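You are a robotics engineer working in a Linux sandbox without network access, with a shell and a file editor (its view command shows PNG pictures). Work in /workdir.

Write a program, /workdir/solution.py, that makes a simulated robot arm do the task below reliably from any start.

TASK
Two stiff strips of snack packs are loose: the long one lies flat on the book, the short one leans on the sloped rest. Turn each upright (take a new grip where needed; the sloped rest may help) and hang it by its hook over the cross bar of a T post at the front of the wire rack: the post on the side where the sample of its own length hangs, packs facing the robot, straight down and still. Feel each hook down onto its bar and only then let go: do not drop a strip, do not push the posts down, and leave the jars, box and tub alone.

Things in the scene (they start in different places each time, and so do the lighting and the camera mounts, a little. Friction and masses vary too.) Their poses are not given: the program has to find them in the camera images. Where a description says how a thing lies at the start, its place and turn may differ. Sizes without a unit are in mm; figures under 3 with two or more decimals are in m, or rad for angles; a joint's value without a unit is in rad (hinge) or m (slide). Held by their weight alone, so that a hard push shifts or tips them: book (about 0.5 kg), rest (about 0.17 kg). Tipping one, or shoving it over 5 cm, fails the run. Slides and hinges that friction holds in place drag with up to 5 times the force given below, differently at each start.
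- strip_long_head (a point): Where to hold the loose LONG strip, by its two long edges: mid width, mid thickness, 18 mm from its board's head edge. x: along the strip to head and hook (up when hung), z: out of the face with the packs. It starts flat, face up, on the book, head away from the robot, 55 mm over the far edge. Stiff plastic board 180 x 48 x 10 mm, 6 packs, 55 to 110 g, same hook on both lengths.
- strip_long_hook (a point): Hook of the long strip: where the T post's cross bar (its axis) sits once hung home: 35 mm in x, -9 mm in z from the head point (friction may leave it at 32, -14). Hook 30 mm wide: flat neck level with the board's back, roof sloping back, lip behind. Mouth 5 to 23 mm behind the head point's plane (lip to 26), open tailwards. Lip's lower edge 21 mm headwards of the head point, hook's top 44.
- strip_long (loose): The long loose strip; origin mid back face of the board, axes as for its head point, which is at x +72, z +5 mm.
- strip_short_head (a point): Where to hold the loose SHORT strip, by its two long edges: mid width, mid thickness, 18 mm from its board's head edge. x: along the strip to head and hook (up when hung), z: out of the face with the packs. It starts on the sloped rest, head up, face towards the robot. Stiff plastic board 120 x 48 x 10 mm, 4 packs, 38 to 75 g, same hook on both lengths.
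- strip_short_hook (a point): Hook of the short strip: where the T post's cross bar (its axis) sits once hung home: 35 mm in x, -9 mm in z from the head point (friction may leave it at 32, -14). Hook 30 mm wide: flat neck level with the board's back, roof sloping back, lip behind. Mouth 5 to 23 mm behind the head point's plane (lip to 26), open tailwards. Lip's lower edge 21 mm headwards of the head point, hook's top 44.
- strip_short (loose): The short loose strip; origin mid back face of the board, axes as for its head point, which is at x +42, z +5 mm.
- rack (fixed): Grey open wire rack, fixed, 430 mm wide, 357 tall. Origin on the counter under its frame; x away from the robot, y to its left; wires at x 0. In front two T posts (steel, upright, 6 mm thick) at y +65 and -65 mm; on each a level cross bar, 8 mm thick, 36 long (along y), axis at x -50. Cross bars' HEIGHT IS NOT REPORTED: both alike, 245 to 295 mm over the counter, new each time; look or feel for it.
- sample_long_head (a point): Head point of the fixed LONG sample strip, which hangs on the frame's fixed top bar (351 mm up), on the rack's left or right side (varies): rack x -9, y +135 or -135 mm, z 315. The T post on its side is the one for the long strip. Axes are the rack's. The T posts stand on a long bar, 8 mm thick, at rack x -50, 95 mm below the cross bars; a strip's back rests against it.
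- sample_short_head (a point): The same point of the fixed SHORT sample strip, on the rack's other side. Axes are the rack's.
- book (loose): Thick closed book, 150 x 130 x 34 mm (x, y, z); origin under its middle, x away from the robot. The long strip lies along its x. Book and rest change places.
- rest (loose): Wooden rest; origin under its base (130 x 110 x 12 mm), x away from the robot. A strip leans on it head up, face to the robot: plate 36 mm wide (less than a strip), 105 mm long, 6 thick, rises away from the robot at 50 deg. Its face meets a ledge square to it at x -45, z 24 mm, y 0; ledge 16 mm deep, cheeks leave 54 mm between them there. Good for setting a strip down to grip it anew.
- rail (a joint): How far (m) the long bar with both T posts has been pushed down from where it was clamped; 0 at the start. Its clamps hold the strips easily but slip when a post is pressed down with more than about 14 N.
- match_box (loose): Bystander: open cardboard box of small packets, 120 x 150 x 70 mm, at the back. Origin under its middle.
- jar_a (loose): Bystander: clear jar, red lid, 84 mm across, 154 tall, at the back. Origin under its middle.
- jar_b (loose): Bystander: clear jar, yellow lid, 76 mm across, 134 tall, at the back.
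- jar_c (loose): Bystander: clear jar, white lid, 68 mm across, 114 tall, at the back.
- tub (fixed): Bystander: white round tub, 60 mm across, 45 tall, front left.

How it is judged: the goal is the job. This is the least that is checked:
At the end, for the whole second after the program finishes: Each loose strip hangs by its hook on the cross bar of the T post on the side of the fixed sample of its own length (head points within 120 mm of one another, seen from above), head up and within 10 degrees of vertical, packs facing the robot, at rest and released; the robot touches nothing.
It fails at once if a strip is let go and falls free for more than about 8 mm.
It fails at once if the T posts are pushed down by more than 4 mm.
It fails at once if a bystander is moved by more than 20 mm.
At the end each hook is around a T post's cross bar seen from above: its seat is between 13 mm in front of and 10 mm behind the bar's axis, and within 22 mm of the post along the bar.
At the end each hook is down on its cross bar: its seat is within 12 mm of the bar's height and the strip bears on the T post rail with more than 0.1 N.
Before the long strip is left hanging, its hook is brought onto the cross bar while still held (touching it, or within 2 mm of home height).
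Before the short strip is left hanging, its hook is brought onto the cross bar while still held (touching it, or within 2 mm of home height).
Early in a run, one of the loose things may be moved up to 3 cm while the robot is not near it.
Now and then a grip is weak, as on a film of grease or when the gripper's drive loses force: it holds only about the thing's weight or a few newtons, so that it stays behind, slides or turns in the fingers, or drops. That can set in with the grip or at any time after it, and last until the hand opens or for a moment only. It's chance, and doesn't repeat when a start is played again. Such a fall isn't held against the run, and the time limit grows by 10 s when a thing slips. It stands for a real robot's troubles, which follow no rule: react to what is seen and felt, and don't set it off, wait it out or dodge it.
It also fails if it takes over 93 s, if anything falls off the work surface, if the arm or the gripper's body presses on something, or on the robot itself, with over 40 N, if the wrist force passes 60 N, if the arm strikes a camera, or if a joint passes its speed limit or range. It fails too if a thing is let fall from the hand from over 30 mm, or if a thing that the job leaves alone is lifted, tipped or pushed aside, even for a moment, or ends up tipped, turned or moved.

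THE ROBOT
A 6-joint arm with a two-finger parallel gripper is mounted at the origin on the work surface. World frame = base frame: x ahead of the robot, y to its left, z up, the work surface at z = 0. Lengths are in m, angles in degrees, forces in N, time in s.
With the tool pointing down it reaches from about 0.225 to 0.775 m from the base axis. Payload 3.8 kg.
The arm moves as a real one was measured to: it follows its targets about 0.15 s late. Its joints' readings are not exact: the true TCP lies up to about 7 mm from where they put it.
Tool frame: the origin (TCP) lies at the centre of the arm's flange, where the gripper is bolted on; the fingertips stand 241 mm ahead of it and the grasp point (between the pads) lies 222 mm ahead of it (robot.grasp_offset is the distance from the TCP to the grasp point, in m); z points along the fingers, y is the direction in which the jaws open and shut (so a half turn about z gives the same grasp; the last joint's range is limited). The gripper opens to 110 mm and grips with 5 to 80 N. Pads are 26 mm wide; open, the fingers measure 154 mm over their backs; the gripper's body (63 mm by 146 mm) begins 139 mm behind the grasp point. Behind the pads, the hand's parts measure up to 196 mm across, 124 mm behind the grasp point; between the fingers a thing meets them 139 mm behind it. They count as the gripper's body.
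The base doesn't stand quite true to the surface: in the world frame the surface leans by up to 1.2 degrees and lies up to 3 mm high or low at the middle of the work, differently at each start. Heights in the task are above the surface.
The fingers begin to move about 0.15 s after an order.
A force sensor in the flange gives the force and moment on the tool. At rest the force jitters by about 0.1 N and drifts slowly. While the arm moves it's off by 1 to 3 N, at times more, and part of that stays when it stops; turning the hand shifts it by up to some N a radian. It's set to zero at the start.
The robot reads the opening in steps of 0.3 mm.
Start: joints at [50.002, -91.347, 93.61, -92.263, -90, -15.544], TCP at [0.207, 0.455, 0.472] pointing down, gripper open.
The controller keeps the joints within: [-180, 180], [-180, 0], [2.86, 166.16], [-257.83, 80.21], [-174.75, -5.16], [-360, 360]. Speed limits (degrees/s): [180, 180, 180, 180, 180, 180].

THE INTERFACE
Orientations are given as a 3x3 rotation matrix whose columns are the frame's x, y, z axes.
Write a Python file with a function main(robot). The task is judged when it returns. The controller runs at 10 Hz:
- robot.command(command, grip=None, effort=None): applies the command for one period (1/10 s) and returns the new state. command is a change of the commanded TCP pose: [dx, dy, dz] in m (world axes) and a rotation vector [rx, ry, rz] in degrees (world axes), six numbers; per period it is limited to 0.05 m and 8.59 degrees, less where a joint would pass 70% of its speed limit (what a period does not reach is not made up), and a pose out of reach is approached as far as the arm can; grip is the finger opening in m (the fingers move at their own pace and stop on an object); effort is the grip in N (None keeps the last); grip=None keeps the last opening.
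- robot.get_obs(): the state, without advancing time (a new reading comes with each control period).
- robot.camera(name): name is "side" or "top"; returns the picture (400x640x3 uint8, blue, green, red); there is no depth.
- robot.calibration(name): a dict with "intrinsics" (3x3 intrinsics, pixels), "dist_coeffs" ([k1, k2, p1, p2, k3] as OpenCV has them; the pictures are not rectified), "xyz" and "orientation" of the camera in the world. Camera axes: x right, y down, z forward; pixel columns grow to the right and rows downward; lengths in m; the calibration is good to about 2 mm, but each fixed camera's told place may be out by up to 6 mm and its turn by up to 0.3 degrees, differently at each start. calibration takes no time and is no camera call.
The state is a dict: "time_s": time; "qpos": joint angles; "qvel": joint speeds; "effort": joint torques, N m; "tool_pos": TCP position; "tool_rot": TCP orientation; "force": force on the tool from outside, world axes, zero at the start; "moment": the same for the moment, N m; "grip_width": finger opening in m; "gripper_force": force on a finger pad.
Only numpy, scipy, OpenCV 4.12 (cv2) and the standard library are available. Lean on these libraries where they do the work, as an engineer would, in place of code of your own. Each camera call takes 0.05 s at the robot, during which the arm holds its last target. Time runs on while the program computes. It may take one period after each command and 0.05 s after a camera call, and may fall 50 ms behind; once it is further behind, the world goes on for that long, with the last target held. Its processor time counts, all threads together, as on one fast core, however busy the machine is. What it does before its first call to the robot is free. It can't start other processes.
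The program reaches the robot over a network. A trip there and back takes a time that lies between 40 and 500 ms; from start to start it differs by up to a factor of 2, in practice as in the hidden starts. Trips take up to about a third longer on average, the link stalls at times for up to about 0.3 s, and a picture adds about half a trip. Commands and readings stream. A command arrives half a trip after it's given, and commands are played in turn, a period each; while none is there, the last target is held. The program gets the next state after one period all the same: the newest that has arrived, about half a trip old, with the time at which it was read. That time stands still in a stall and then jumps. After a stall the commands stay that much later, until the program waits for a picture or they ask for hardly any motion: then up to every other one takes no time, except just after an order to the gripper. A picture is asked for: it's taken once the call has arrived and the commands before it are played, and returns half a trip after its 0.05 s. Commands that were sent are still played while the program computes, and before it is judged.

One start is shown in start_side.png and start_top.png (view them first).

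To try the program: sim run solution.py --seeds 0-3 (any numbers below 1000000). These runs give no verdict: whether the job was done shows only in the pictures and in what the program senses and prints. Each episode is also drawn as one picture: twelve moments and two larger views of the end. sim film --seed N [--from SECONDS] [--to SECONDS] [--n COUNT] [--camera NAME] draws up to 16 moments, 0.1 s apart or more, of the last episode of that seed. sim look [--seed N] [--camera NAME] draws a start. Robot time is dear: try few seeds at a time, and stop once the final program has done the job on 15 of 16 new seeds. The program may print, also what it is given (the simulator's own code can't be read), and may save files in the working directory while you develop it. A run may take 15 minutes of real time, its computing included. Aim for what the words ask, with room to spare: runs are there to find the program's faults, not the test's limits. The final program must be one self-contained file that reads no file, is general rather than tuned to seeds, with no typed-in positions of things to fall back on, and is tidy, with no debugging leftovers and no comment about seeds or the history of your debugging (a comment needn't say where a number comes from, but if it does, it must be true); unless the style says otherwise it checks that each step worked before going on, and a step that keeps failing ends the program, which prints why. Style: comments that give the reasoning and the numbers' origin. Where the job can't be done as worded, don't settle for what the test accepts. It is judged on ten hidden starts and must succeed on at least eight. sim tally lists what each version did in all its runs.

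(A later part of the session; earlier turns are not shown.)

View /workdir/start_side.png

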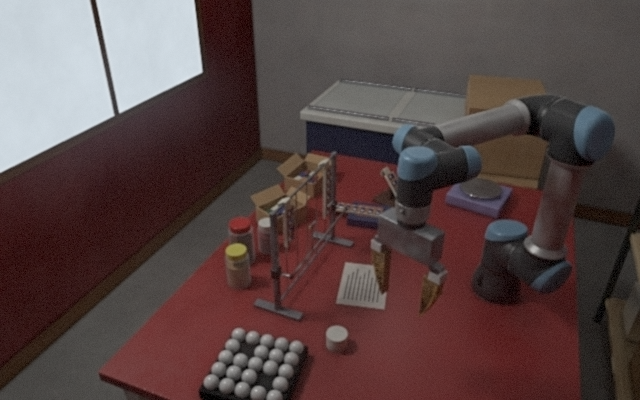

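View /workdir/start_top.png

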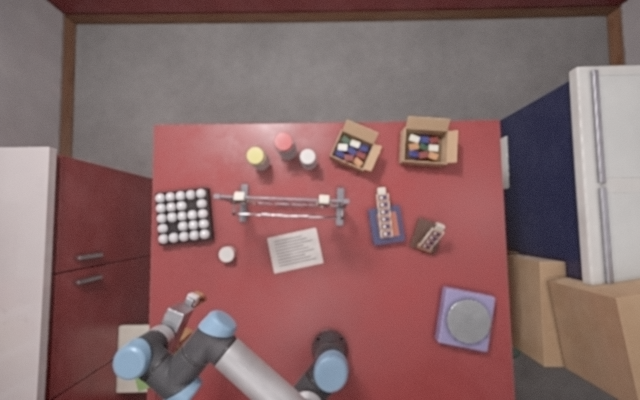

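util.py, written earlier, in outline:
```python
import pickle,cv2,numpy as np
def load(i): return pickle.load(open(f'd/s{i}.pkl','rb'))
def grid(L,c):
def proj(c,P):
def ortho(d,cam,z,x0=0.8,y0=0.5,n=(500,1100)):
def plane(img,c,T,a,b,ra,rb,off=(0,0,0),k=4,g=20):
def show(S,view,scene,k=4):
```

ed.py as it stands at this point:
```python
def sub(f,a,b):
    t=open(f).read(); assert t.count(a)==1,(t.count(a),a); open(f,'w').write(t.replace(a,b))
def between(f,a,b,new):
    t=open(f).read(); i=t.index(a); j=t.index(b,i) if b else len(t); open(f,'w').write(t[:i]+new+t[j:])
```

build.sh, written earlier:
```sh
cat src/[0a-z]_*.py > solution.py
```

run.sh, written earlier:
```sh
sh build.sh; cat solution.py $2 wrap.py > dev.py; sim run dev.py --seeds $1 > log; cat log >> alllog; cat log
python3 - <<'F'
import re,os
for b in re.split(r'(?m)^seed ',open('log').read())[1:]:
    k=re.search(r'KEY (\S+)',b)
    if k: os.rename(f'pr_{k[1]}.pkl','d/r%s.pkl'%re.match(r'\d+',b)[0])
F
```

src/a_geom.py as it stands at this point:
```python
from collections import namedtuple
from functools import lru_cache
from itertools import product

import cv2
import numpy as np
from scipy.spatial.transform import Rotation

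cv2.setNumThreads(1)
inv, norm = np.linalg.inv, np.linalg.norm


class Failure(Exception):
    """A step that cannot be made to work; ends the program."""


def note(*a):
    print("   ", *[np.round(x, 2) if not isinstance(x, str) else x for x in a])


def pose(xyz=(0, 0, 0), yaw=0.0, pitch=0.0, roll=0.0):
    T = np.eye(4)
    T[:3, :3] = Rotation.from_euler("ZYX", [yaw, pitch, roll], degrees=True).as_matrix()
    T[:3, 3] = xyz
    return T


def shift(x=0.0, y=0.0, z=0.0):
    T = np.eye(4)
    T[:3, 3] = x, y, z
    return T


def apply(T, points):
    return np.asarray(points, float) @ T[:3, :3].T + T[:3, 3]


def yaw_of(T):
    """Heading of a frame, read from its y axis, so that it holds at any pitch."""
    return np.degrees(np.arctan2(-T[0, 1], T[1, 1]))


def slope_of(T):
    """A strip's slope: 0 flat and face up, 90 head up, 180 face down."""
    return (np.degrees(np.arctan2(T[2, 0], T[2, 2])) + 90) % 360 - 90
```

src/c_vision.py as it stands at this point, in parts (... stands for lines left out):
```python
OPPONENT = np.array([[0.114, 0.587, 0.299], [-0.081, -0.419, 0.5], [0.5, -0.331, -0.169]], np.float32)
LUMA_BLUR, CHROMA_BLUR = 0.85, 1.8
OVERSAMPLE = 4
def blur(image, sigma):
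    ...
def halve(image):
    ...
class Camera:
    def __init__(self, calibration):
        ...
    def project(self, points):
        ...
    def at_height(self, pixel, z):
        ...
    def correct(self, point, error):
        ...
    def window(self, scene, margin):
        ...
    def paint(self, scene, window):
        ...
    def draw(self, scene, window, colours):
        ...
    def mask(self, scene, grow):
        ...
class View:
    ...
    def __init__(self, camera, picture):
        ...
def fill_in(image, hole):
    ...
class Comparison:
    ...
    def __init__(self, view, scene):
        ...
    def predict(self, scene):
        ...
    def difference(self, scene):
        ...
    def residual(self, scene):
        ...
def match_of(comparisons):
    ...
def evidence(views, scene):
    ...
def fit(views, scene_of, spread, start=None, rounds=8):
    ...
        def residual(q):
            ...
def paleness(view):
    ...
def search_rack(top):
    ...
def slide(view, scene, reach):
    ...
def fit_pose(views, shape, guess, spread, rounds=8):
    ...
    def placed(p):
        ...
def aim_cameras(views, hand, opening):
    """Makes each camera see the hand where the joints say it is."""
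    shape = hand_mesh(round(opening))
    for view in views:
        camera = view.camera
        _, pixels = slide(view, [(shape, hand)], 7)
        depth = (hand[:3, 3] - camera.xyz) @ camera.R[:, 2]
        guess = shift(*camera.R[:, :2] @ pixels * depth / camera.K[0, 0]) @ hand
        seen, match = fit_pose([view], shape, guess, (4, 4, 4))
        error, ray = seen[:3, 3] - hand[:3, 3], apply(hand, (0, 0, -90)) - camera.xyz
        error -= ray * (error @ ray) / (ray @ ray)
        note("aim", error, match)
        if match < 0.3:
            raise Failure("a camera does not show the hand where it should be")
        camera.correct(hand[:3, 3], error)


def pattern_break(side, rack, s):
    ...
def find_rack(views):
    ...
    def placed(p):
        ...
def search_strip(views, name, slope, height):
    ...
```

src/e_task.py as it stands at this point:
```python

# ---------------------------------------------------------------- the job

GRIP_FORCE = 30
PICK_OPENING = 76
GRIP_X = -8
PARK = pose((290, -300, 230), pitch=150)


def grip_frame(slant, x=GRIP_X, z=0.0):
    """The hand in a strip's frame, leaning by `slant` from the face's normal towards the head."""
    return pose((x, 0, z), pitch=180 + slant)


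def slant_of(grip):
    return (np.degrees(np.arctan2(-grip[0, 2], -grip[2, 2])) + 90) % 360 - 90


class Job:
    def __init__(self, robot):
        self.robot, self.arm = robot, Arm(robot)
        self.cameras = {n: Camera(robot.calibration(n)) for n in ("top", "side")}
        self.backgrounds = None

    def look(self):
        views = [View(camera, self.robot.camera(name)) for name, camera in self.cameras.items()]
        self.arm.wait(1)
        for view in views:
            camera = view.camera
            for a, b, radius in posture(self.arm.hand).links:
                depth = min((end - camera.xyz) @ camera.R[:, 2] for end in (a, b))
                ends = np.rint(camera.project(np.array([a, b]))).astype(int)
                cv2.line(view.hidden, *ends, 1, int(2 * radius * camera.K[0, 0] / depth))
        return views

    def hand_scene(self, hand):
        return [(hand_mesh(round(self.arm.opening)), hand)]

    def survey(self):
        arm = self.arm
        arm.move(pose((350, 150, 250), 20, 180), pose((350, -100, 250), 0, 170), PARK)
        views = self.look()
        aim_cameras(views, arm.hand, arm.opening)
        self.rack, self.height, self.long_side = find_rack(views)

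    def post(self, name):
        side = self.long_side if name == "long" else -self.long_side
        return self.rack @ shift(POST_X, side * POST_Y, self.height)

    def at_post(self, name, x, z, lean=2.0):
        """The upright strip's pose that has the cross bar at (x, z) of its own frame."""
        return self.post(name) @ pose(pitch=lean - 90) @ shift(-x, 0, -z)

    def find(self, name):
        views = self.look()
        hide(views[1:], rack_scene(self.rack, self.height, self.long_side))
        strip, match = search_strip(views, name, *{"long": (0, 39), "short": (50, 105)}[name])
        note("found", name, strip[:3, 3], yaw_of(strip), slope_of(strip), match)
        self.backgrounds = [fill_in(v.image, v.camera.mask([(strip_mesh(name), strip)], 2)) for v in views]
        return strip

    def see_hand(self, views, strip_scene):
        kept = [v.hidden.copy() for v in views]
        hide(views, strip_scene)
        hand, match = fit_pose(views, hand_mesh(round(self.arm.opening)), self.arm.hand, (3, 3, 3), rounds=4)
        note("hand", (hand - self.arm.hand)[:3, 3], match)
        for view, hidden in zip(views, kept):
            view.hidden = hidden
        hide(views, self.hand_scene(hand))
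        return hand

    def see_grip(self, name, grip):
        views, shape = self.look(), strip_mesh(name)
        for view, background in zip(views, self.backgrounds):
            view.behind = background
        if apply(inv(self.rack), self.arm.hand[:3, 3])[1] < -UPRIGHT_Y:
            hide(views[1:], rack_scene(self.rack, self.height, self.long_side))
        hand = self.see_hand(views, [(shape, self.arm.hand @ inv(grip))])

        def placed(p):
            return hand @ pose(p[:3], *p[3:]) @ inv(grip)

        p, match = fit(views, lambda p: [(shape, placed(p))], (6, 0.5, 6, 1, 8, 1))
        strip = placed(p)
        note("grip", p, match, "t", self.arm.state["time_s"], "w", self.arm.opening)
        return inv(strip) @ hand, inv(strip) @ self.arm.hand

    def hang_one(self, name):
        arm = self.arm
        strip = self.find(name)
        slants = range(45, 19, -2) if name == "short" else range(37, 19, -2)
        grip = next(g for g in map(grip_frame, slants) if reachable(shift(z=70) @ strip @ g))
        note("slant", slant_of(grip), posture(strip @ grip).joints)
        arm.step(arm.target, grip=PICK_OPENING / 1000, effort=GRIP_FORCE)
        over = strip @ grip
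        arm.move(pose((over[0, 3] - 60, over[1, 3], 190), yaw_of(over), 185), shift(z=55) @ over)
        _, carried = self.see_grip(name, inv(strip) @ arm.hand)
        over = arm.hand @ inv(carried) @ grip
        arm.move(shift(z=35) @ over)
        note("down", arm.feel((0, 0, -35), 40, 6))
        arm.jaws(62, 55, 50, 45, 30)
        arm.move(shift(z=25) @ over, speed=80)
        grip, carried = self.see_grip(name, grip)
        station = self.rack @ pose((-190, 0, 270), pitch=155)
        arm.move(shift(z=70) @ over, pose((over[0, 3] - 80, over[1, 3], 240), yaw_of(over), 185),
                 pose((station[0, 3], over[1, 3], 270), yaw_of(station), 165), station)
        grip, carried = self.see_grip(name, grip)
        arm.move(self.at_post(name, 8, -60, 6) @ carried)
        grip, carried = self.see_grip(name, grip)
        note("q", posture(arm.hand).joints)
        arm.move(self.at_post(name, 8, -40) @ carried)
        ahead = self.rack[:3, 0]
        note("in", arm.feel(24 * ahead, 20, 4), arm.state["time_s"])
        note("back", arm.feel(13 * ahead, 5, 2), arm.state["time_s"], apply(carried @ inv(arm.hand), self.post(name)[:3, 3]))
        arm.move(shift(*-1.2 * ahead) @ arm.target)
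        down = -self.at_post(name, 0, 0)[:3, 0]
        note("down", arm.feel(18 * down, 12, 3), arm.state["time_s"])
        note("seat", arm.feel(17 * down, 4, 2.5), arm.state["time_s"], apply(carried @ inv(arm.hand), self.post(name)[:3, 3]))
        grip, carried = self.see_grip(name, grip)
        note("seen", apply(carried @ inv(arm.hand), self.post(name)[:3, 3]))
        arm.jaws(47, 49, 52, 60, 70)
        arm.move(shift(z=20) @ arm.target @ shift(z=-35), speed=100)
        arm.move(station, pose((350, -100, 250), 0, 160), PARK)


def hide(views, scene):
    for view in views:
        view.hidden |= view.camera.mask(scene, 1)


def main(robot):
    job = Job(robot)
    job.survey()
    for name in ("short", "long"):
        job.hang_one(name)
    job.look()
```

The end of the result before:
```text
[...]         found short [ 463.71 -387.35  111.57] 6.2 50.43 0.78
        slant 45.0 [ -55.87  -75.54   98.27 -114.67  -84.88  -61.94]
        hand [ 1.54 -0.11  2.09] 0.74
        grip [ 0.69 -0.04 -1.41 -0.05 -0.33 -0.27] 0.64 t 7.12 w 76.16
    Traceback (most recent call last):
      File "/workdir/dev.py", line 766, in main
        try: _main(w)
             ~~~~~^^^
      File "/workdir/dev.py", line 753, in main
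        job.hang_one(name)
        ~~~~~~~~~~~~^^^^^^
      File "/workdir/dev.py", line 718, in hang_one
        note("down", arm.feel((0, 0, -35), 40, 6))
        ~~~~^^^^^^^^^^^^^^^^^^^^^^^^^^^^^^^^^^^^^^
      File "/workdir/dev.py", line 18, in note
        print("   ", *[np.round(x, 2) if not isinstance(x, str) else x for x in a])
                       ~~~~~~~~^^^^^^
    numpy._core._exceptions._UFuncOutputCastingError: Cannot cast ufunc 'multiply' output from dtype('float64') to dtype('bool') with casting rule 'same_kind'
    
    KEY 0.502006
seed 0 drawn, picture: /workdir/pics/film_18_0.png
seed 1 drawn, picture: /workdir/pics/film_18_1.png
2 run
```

```bash
cd /workdir; sed -i 's/not isinstance(x, str)/not isinstance(x, (str, bool, np.bool_, type(None)))/' src/a_geom.py; sh build.sh; cat >> util.py <<'E'
def rec(i): return pickle.load(open(f'd/r{i}.pkl','rb'))
def handof(o):
    T=np.eye(4); T[:3,:3]=o['tool_rot']; T[:3,3]=o['tool_pos']*1000+222.4*T[:3,2]; return T
E
python3 - <<'E'
from util import *
L=[]
for i in (0,1):
    r=rec(i)
    for k in (0,1,2,3):
        n,p,j=r['pics'][k]; u=proj(r['cal'][n],handof(r['obs'][j])[:3,3]/1000)
        L.append(cv2.resize(cv2.getRectSubPix(p,(150,150),tuple(u)),None,fx=3,fy=3,interpolation=cv2.INTER_CUBIC))
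cv2.imwrite('a.png',grid(L,4))
o=r['obs'][-22:]
print(np.array([np.r_[x['time_s'],handof(x)[:3,3],x['force'],x['moment']] for x in o]))
E
```

View /workdir/a.png

```text
[[   7.217  458.634 -387.877  160.399   -7.049    0.044    0.326   -0.009    0.29     0.024]
 [   7.317  458.713 -387.909  159.181   -7.497   -0.848    0.814   -0.016    0.293    0.041]
 [   7.417  459.016 -387.92   155.712   -7.624   -0.84     0.018   -0.018    0.297    0.033]
 [   7.517  459.355 -387.868  150.746   -7.547   -0.661    0.484   -0.032    0.311    0.026]
 [   7.617  459.636 -387.851  146.59    -7.445   -0.462   -1.099   -0.031    0.306    0.031]
 [   7.717  459.739 -387.769  144.51    -6.605   -0.679    0.244   -0.033    0.305    0.039]
 [   7.817  459.815 -387.794  143.97    -6.737   -0.764    0.7     -0.041    0.304    0.044]
 [   7.908  459.809 -387.846  143.844   -6.404   -0.85     0.175   -0.038    0.302    0.04 ]
 [   8.008  459.83  -387.84   143.86    -6.624   -0.781    0.342   -0.045    0.302    0.027]
 [   8.117  459.841 -387.813  143.793   -6.776   -0.922    0.589   -0.041    0.303    0.054]
 [   8.217  459.855 -387.86   143.794   -6.586   -0.515    0.254   -0.031    0.3      0.025]
 [   8.317  459.882 -387.945  142.12    -7.274   -1.228    0.351   -0.046    0.304    0.05 ]
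 [   8.417  459.868 -387.868  138.76    -7.032   -0.477    0.456   -0.038    0.289    0.035]
 [   8.517  459.855 -387.866  134.873   -7.633   -0.506    0.242   -0.045    0.306    0.032]
 [   8.617  459.857 -387.854  130.935   -7.223   -0.095   -0.436   -0.043    0.302    0.029]
 [   8.717  459.856 -387.875  126.952   -7.327   -0.633   -0.405   -0.037    0.302    0.032]
 [   8.817  459.831 -387.825  122.907   -7.19    -1.18     0.258   -0.033    0.301    0.035]
 [   8.917  459.866 -387.849  118.962   -8.074   -0.463   -0.247   -0.031    0.309    0.033]
 [   9.017  459.824 -387.859  114.909   -6.989   -1.237   -0.834   -0.039    0.293    0.031]
 [   9.117  459.833 -387.825  111.395   -7.202   -1.23    -0.035   -0.048    0.309    0.037]
 [   9.208  459.791 -387.778  109.546   -7.034   -0.867    0.409   -0.035    0.313    0.037]
 [   9.317  459.822 -387.805  108.962   -7.196   -0.254   -0.032   -0.041    0.311    0.018]]
```

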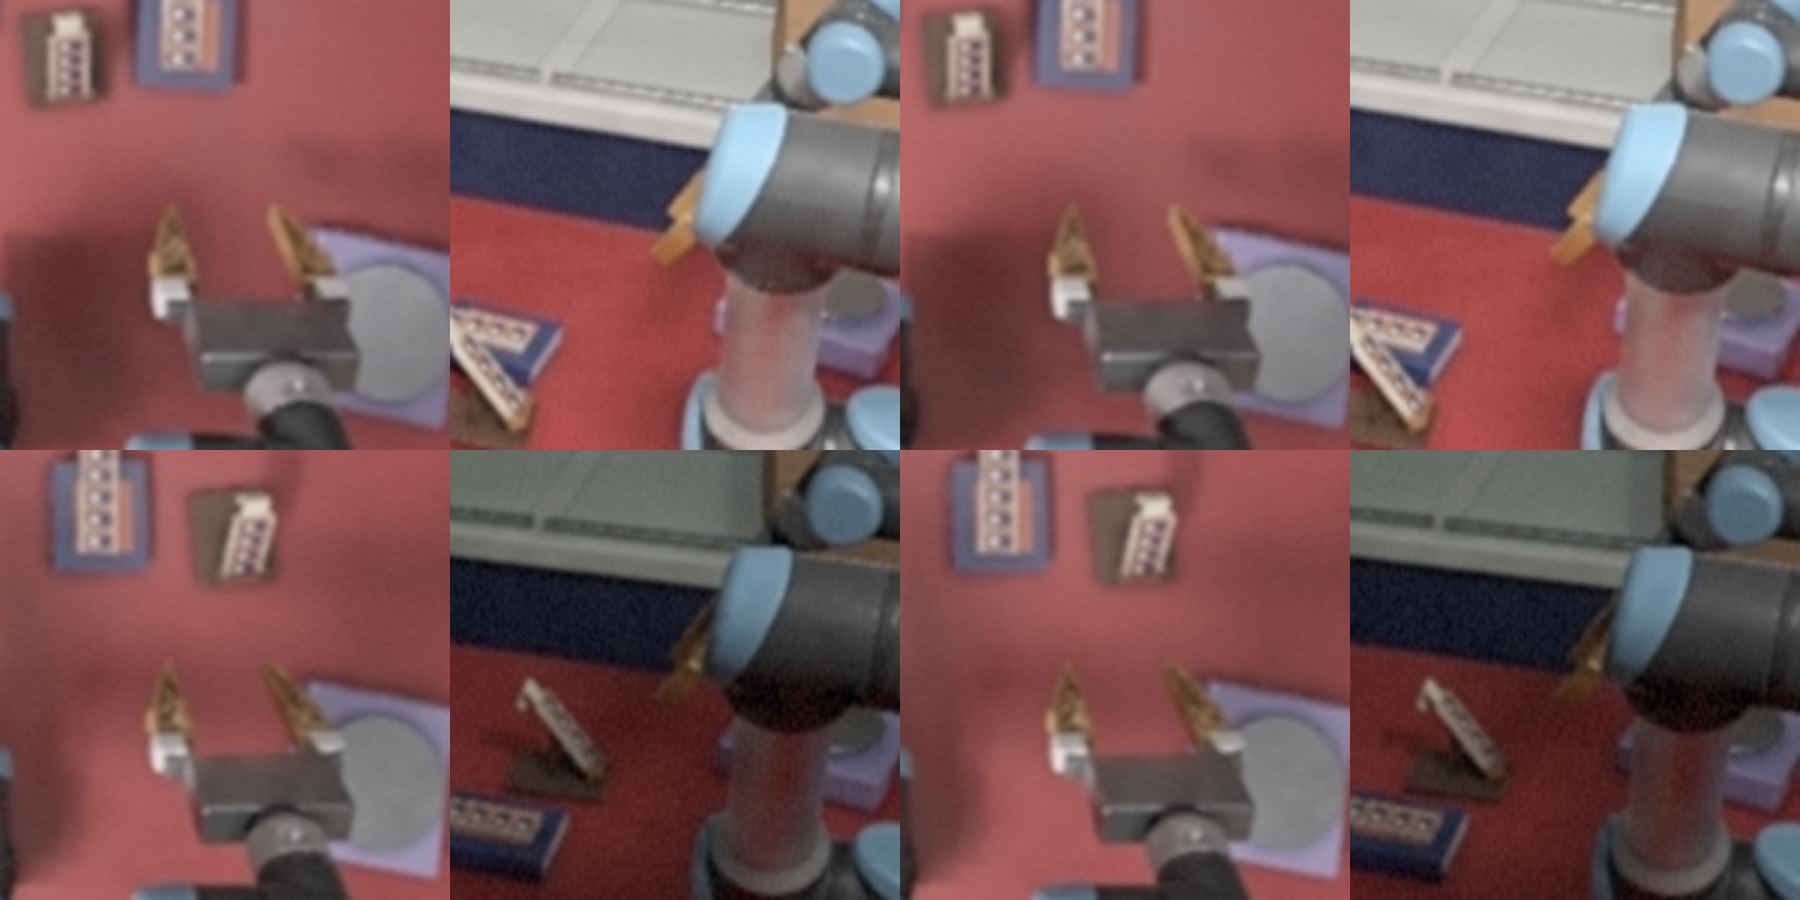

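```bash
cd /workdir; python3 - <<'E'
from ed import *
f='src/c_vision.py'
between(f,"        _, pixels = slide(view, [(shape, hand)], 7)","        error, ray =",'''        guesses = [shift(*camera.R[:, :2] @ d) @ hand for d in product((-8, 0, 8), repeat=2)]
        guess = max(guesses, key=lambda T: evidence([view], [(shape, T)]))
        seen, match = fit_pose([view], shape, guess, (4, 4, 4))
''')
f='src/e_task.py'
sub(f,"pose((290, -300, 230), pitch=150)","pose((260, -260, 280), pitch=180)\nSHOW = pose((380, 170, 230), pitch=150)")
between(f,"        arm.move(pose((350, 150, 250)","        self.rack, self.height",'''        self.remember(self.look())
        arm.move(SHOW)
        shown, hand = self.look(), arm.hand
        arm.move(pose((350, -80, 280), pitch=170), PARK)
        views = self.look()
        self.remember(views)
        aim_cameras(self.with_background(shown), hand, arm.opening)
''')
sub(f,"    def survey",'''    def remember(self, views):
        """Keeps what the robot does not hide as the background for later pictures."""
        self.backgrounds = self.backgrounds or [v.image.copy() for v in views]
        for view, background in zip(views, self.backgrounds):
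            clear = (view.hidden | view.camera.mask(self.hand_scene(self.arm.hand), 6)) == 0
            background[clear] = view.image[clear]

    def with_background(self, views):
        for view, background in zip(views, self.backgrounds):
            view.behind = background
        return views

    def survey''')
between(f,"        self.backgrounds = [fill_in","        return strip",'''        self.remember(views)
        scene = [(strip_mesh(name), strip)]
        for view, background in zip(views, self.backgrounds):
            window = view.camera.window(scene, 12)
            background[window] = fill_in(background[window], view.camera.mask(scene, 2)[window])
''')
between(f,"        views, shape = self.look(), strip","        if apply(inv","        views, shape = self.with_background(self.look()), strip_mesh(name)\n")
E
sh run.sh 0-1
```

```text
seed 0: ran (64.83 s, 1.27 s of it while the program computed)
  peaks (forces smoothed over 0.04 s; joint_speed as a share of its limit): {'wrist_N': 17.16, 'joint_speed': 0.44}
  printed:
        aim [1.91 2.35 0.1 ] 0.67
        aim [-1.81  0.02 -0.65] 0.74
        rack [614.06 165.19  -1.24] -6.67 [274.47  -1.  ] [-0.29 -0.86 -1.34  0.25  0.17  0.61 -0.53] [-3.6  -2.38 -2.4 ] 0.71 0.35 0.1
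        found short [ 494.08 -142.62   97.84] 3.41 49.62 0.79
        slant 45.0 [ -32.26  -87.78  115.6  -122.66  -88.82  -35.7 ]
        hand [ 3.11 -0.04 -1.51] 0.77
        grip [ 2.66  0.08 -0.93 -0.22  0.97 -0.33] 0.74 t 8.26 w 76.16
        down False
        hand [ 2.94  0.74 -1.46] 0.74
        grip [ 2.97 -0.   -7.2  -0.11 -0.68 -0.2 ] 0.62 t 12.74 w 45.83
        hand [1.18 0.28 1.13] 0.67
        grip [-1.2  -0.07  5.22 -1.06 -0.65 -0.36] 0.8 t 15.57 w 45.83
        hand [ 2.43  0.1  -0.04] 0.68
        grip [ 1.01  0.18 -0.63 -0.84 -0.01 -0.62] 0.73 t 16.9 w 45.83
        q [  20.64  -98.81  116.68 -142.12 -106.28   23.83]
        in False 19.51
        back True 21.91 [ 7.08 -0.07 -8.63]
        down False 24.61
        seat True 28.21 [34.43  0.04 -9.63]
        hand [ 4.2  -0.33 -0.88] 0.68
        grip [ 0.89  0.02 -1.27  0.49  0.44 -0.38] 0.64 t 28.8 w 45.83
        seen [34.96  0.56 -9.05]
        found long [ 621.42 -308.64   31.02] -2.56 0.06 0.8
        slant 35.0 [ -30.56  -29.15   32.39  -61.6  -105.65  -23.51]
        hand [ 3.6  -2.21 -4.65] 0.76
        grip [ 2.17  0.15  0.23  0.03  1.   -0.7 ] 0.66 t 36.87 w 76.16
        down False
        hand [ 4.44 -2.99 -3.6 ] 0.75
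        grip [ 7.2   0.04 -0.04  0.4  -1.72 -0.75] 0.69 t 41.19 w 45.83
        hand [1.83 0.74 1.04] 0.66
        grip [-1.45 -0.02  0.7   1.04  0.97  0.13] 0.81 t 45.31 w 45.83
        hand [ 1.68 -0.01  0.13] 0.82
        grip [ 0.89 -0.05  0.31 -0.55 -0.1  -0.08] 0.75 t 47.02 w 45.83
        q [   1.11 -113.28  135.04 -159.54  -95.98    4.25]
        in False 49.72
        back True 52.22 [ 7.03 -0.04 -8.25]
        down False 54.82
        seat True 58.02 [33.62 -0.   -9.44]
        hand [1.82 0.46 0.13] 0.8
        grip [ 0.42 -0.29  0.53  0.39  0.21  0.04] 0.67 t 58.38 w 45.83
        seen [ 3.438e+01  2.000e-02 -9.000e+00]
    KEY 0.497246
seed 1: ran (68.73 s, 1.84 s of it while the program computed)
  peaks (forces smoothed over 0.04 s; joint_speed as a share of its limit): {'wrist_N': 11.43, 'joint_speed': 0.43}
  printed:
        aim [-6.43  7.88  2.12] 0.64
        aim [-1.66 -2.47  3.37] 0.65
        rack [607.84 244.45  -3.57] 6.15 [283.78   1.  ] [-3.11 -0.92 -3.75 -0.01  0.91  0.22 -1.22] [-2.94 -0.4  -1.99] 0.68 0.08 0.33
        found short [ 464.79 -387.5   103.23] 6.41 50.03 0.77
        slant 45.0 [ -55.52  -74.93   98.78 -115.85  -85.38  -61.83]
        hand [1.83 1.59 0.53] 0.77
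        grip [ 2.82 -0.26 -3.04  0.33 -1.54  0.38] 0.67 t 8.73 w 76.16
        down False
        hand [ 2.05  2.79 -0.02] 0.78
        grip [ 2.46  0.08 12.9  -0.34 -3.23  0.29] 0.6 t 13.07 w 46.84
        hand [0.5  1.72 1.74] 0.63
        grip [ 0.28 -0.27  3.27  0.05 -0.47 -0.03] -0.09 t 16.82 w 29.99
        hand [ 0.07  0.05 -0.07] 0.72
        grip [ 4.63  0.04 -2.32 -0.02 -7.48  0.09] -0.02 t 18.15 w 29.99
        q [   1.71 -109.76  119.73 -134.26  -87.05   -3.27]
        in False 24.86
        back True 25.96 [  7.26   0.3  -15.27]
        down False 28.46
        seat False 33.26 [ 4.209e+01  3.000e-02 -1.638e+01]
        hand [ 1.08  1.44 -0.5 ] 0.67
        grip [-2.25 -0.02 -3.26 -0.05 -4.87  0.02] -0.1 t 33.62 w 29.99
        seen [ 36.85  -1.23 -17.8 ]
        found long [ 591.89 -203.62   33.13] -3.33 -0.64 0.81
        slant 37.0 [ -24.66  -38.5    50.41  -66.38 -103.33  -16.82]
        hand [ 3.3  -0.13 -3.17] 0.59
        grip [ 2.86  0.06 -0.02  0.27  0.49  0.09] 0.57 t 41.58 w 76.16
        down False
        hand [ 3.62  0.   -2.12] 0.67
        grip [ 5.46 -0.12 -0.5  -0.05 -0.73 -0.07] 0.56 t 45.91 w 44.82
        hand [0.77 1.77 1.14] 0.62
        grip [-3.57 -0.09 -0.67  0.1   0.08  0.41] 0.68 t 49.45 w 44.82
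        hand [ 2.51  0.05 -0.46] 0.7
        grip [ 2.76  0.52  1.24 -0.06  0.55 -0.15] 0.72 t 51.16 w 44.82
        q [  24.35 -100.56  123.39 -156.9  -102.38   13.08]
        in False 53.92
        back True 56.32 [ 7.16 -0.1  -8.7 ]
        down False 58.82
        seat True 61.92 [ 3.349e+01  2.000e-02 -9.730e+00]
        hand [ 2.86  0.93 -0.13] 0.73
        grip [ 0.39  0.24  0.3  -0.56  0.32  0.05] 0.67 t 62.25 w 44.82
        seen [33.88 -1.43 -9.1 ]
    KEY 0.502006
seed 0 drawn, picture: /workdir/pics/film_20_0.png
seed 1 drawn, picture: /workdir/pics/film_20_1.png
2 run
```

View /workdir/pics/film_20_1.png

```bash
cd /workdir; cat > pv.py <<'E'
from util import *; import sys
r=rec(int(sys.argv[1])); L=[]; P=r['pics']; a,b=(float(x) for x in sys.argv[2:4]) if len(sys.argv)>2 else (0,999)
for cam in('top','side'):
  M=[]
  for n,p,j in P:
    o=r['obs'][min(j,len(r['obs'])-1)]
    if n!=cam or not a<=o['time_s']<=b: continue
    h=handof(o)[:3,3]
    if h[0]<300: continue
    u=proj(r['cal'][n],h/1000); im=cv2.getRectSubPix(p,(105,105),(u[0],u[1]+8)).astype(float); im*=220/np.percentile(im,99.5)
    im=cv2.resize(np.clip(im,0,255).astype(np.uint8),None,fx=3,fy=3,interpolation=cv2.INTER_CUBIC); cv2.putText(im,'%.1f'%o['time_s'],(3,15),0,.5,(0,255,0)); M.append(im)
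  L+=M+[M[0]*0]*(-len(M)%6)
cv2.imwrite('a.png',grid(L,6))
E
cat > fv.py <<'E'
from util import *; import sys
r=rec(int(sys.argv[1])); a,b=map(float,sys.argv[2:4])
for x in r['obs']:
    if a<=x['time_s']<=b: print('%.1f'%x['time_s'],handof(x)[:3,3].round(1),x['force'].round(1),(x['moment']*1000).round().astype(int),'%.1f %.1f'%(x['grip_width']*1000,x['gripper_force']))
E
python3 pv.py 1; python3 fv.py 1 10.6 14.5; echo; python3 fv.py 0 20.6 22.6;echo; python3 fv.py 0 26.8 29.6
```

View /workdir/a.png

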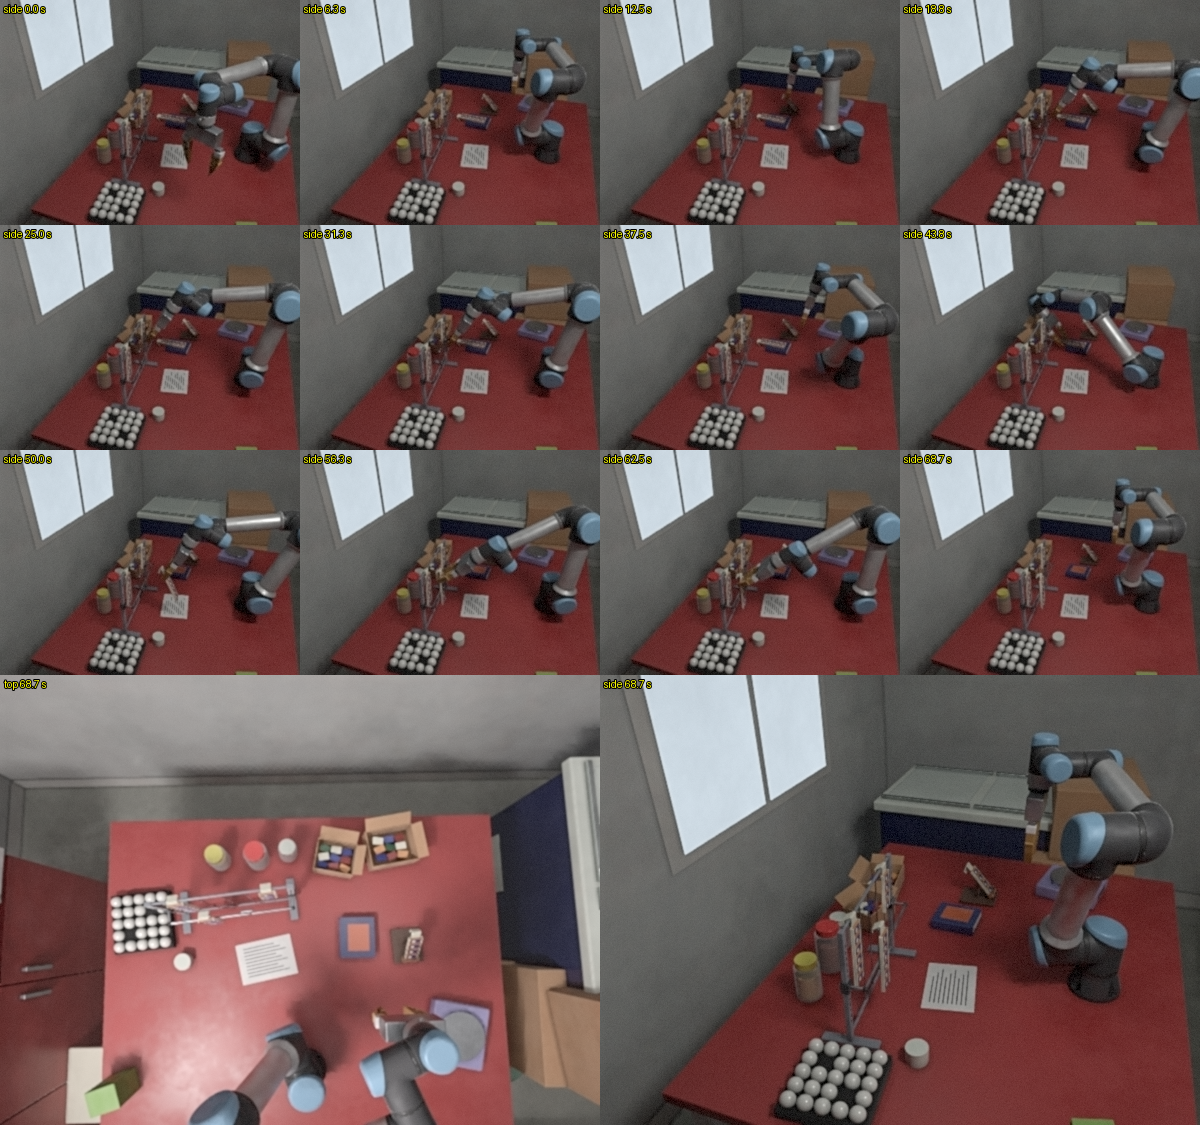

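```text
10.6 [ 460.1 -387.3  106.9] [-6.2 -1.  -1. ] [ -7 333  24] 76.2 0.0
10.7 [ 460.1 -387.2  103.2] [-7.  -1.  -0.6] [-14 341  32] 76.2 0.0
10.8 [ 460.1 -387.2  101.1] [-7.1 -0.3 -0.1] [  6 354  20] 76.2 0.0
10.9 [ 460.1 -387.2  100.6] [-6.8 -0.7 -0. ] [ -9 336  13] 76.2 0.0
11.0 [ 460.1 -387.2  100.4] [-6.5 -0.3  0.1] [ -5 337  26] 76.2 0.0
11.1 [ 460.1 -387.3  100.4] [-6.4 -0.4 -0.1] [  0 345  20] 76.2 0.0
11.2 [ 460.1 -387.3  100.4] [-6.7 -0.6  0. ] [  7 343  31] 63.4 0.0
11.3 [ 460.1 -387.2  100.4] [-6.7 -0.4 -0. ] [  9 348  28] 55.6 0.0
11.4 [ 460.1 -387.2  100.4] [-6.9 -0.3 -0. ] [  5 346  30] 50.2 0.0
11.5 [ 460.1 -387.2  100.4] [-6.5 -0.1  0.9] [172 271  20] 46.2 26.1
11.6 [ 460.2 -387.2  100.5] [-6.6  0.7  0.9] [319 308  20] 45.2 30.9
11.7 [ 460.2 -387.2  100.4] [-6.4 -0.4 -0. ] [ 53 304   4] 47.5 3.4
11.8 [ 460.1 -387.2  100.4] [-6.4 -0.6 -0. ] [ 28 286  15] 47.5 3.1
11.9 [ 460.1 -387.2  100.8] [-6.4 -0.7 -0.5] [ 42 347  13] 47.5 3.1
12.0 [ 460.  -387.2  102.6] [-6.3 -1.1 -0.9] [ 24 361  30] 47.5 3.1
12.1 [ 460.1 -387.2  106.2] [-7.1 -0.5 -1.5] [ 36 359  19] 47.5 3.1
12.2 [ 460.1 -387.2  111.4] [-7.8  0.4 -0.6] [ 41 357   8] 47.5 3.1
12.3 [ 460.1 -387.3  117. ] [-6.6 -1.3 -0.7] [ 29 361  33] 47.5 3.1
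12.4 [ 460.1 -387.3  121.5] [-7.5 -1.3  0.1] [ 11 371  34] 47.2 3.1
12.5 [ 460.2 -387.3  124. ] [-7.4 -0.6 -0.1] [-15 367  20] 47.2 3.1
12.6 [ 460.1 -387.3  125. ] [-7.2 -0.2 -0.4] [-16 357  17] 46.8 3.1
12.7 [ 460.1 -387.3  125.3] [-7.4 -0.3 -0.1] [-25 343  21] 46.8 3.1
13.1 [ 460.1 -387.3  125.4] [-7.2 -0.4 -0.4] [-18 327  22] 46.8 3.1
13.3 [ 460.1 -387.2  125.5] [-7.1 -0.  -0.8] [-21 339  17] 46.8 3.1
13.4 [ 460.  -387.1  127.5] [-6.8 -0.3 -1.6] [-48 330  29] 46.8 3.1
13.5 [ 458.6 -387.1  136.8] [-7.  -1.9 -2.1] [-276  206  -13] 40.8 0.4
13.6 [ 453.8 -387.3  152.2] [-6.7 -1.3 -1.4] [ -4 164  45] 31.7 0.0
13.7 [ 441.  -387.7  176.5] [-5.4 -1.5 -1.1] [16 94 18] 30.0 0.0
13.8 [ 423.6 -387.9  199.6] [-7.  -1.4  0.5] [ 28 100  31] 30.0 0.0
13.9 [ 408.8 -387.8  218.6] [-5.7 -0.8  0.6] [ 53 127  24] 30.0 0.0
14.0 [ 399.7 -387.6  236.6] [-7.  -0.1  1.2] [ 39 179  31] 30.0 0.0
14.1 [ 401.4 -387.   248.7] [-6.3 -1.2  0.4] [-57 279  23] 30.0 0.0
14.2 [ 408.6 -383.8  257.7] [-5.3 -2.9  1. ] [-248  393    4] 30.0 0.0
14.3 [ 415.8 -373.5  264.2] [-8.8 -3.   0. ] [-335  561  -32] 30.0 0.0
14.4 [ 420.6 -353.1  268. ] [-8.4 -2.8  0.4] [-278  682   -9] 30.0 0.0
14.5 [ 422.7 -327.1  269.6] [-9.   0.1 -1.3] [-161  736   13] 30.0 0.0

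20.6 [560.4 233.7 259.2] [ 6.5 -8.8  6.1] [ -69 1519  -65] 45.8 30.0
20.7 [560.9 233.6 259.3] [ 6.5 -8.6  5.6] [ -71 1511  -71] 45.8 30.0
20.8 [561.4 233.6 259.3] [ 5.8 -8.8  6.2] [ -70 1521  -74] 45.8 30.0
20.9 [561.9 233.5 259.3] [ 5.9 -8.8  6. ] [ -63 1525  -84] 45.8 30.0
21.0 [562.4 233.5 259.3] [ 5.7 -8.6  6.1] [ -57 1518  -82] 45.8 30.0
21.1 [562.9 233.4 259.3] [ 6.1 -9.   6.6] [ -66 1526  -77] 45.8 30.0
21.2 [563.4 233.3 259.2] [ 5.8 -8.9  6.5] [ -75 1516  -84] 45.8 30.0
21.3 [563.9 233.3 259.3] [ 5.4 -8.6  6.1] [ -74 1537  -79] 45.8 30.0
21.4 [564.4 233.2 259.3] [ 5.6 -8.   7. ] [ -62 1521  -78] 45.8 30.0
21.5 [564.8 233.2 259.2] [ 1.4 -8.3  7.2] [ -90 2288 -258] 45.8 30.0
21.6 [565.  233.2 259.1] [-5.1 -8.4  8.4] [-175 3479 -568] 45.8 30.0
21.7 [564.9 233.3 259.1] [-0.  -8.5  6.8] [-114 2675 -350] 45.8 30.0
21.8 [564.7 233.2 259.2] [ 3.6 -8.1  6.1] [   3 2069 -119] 45.8 30.0
21.9 [564.7 233.2 259.2] [ 4.5 -8.1  6.2] [  19 1916  -73] 45.8 30.0
22.0 [564.6 233.2 259.1] [ 4.7 -7.9  6.2] [  40 1873  -61] 45.8 30.0
22.1 [564.6 233.2 259.2] [ 5.7 -8.3  6. ] [ -18 1672  -73] 45.8 30.0
22.2 [564.4 233.2 259.2] [ 6.4 -8.5  5.9] [ -50 1518  -67] 45.8 30.0
22.3 [564.  233.3 259.3] [ 6.2 -8.4  6.1] [ -56 1519  -70] 45.8 30.0
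22.4 [563.7 233.3 259.2] [ 6.1 -8.2  6.2] [ -48 1523  -61] 45.8 30.0
22.5 [563.6 233.3 259.3] [ 6.3 -8.1  6.3] [ -52 1515  -69] 45.8 30.0

26.8 [562.6 233.7 234.7] [ 6.  -9.6  6.5] [ -93 1512  -87] 45.8 30.0
26.9 [562.6 233.7 234.3] [ 6.  -9.2  6.3] [ -77 1519  -91] 45.8 30.0
26.9 [562.6 233.7 234.3] [ 6.  -9.4  6.4] [ -81 1519  -95] 45.8 30.0
26.9 [562.6 233.7 234.3] [ 6.  -9.4  6.4] [ -81 1519  -95] 45.8 30.0
27.2 [562.6 233.7 233.3] [ 6.  -9.1  6.3] [ -73 1509  -77] 45.8 30.0
27.3 [562.6 233.7 233.2] [ 6.5 -9.2  6.1] [ -69 1513  -74] 45.8 30.0
27.4 [562.6 233.7 232.9] [ 6.4 -9.2  6.7] [ -75 1496  -68] 45.8 30.0
27.5 [562.6 233.7 232.4] [ 6.9 -8.5  6.9] [ -69 1498  -72] 45.8 30.0
27.6 [562.6 233.7 232.1] [ 6.4 -8.9  7.5] [-100 1285  -82] 45.8 30.0
27.7 [562.6 233.7 231.9] [ 6.7 -8.8  8.9] [-158  925  -82] 45.8 30.0
27.8 [562.8 233.7 231.8] [ 7.3 -9.  10.2] [-203  578  -75] 45.8 30.0
27.9 [562.9 233.7 231.7] [ 7.6 -9.2 11.2] [-243  207  -68] 45.8 30.0
28.0 [563.  233.7 231.6] [ 7.6 -9.4 12.5] [-292 -140  -65] 45.8 30.0
28.1 [562.9 233.6 231.7] [ 8.1 -9.   9.8] [-193  517  -56] 45.8 30.0
28.2 [562.7 233.7 231.8] [ 7.2 -8.6  7.5] [-135 1058  -81] 45.8 30.0
28.8 [562.6 233.7 232. ] [ 7.2 -9.   7.3] [-129 1126  -95] 45.8 30.0
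28.9 [562.6 233.7 232. ] [ 7.3 -9.1  7.5] [-138 1126  -80] 45.8 30.0
29.0 [562.6 233.7 232. ] [ 7.3 -8.9  7.5] [-106 1122  -60] 46.2 20.1
29.1 [562.6 233.7 232. ] [ 6.3 -8.8  7.5] [ -79 1240  -42] 47.2 3.7
29.2 [562.6 233.7 231.9] [ 6.1 -9.1  7. ] [ -90 1440  -77] 49.2 0.0
29.3 [562.6 233.7 231.8] [ 6.3 -8.8  6.5] [ -83 1428  -81] 52.2 0.0
29.4 [562.6 233.7 231.9] [ 6.2 -9.   6.8] [ -85 1425  -72] 59.6 0.0
29.5 [562.6 233.7 231.9] [ 6.1 -8.5  7. ] [ -86 1416  -83] 68.7 0.0
29.6 [562.6 233.7 231.8] [ 6.2 -9.   6.8] [ -75 1419  -86] 69.8 0.0
```

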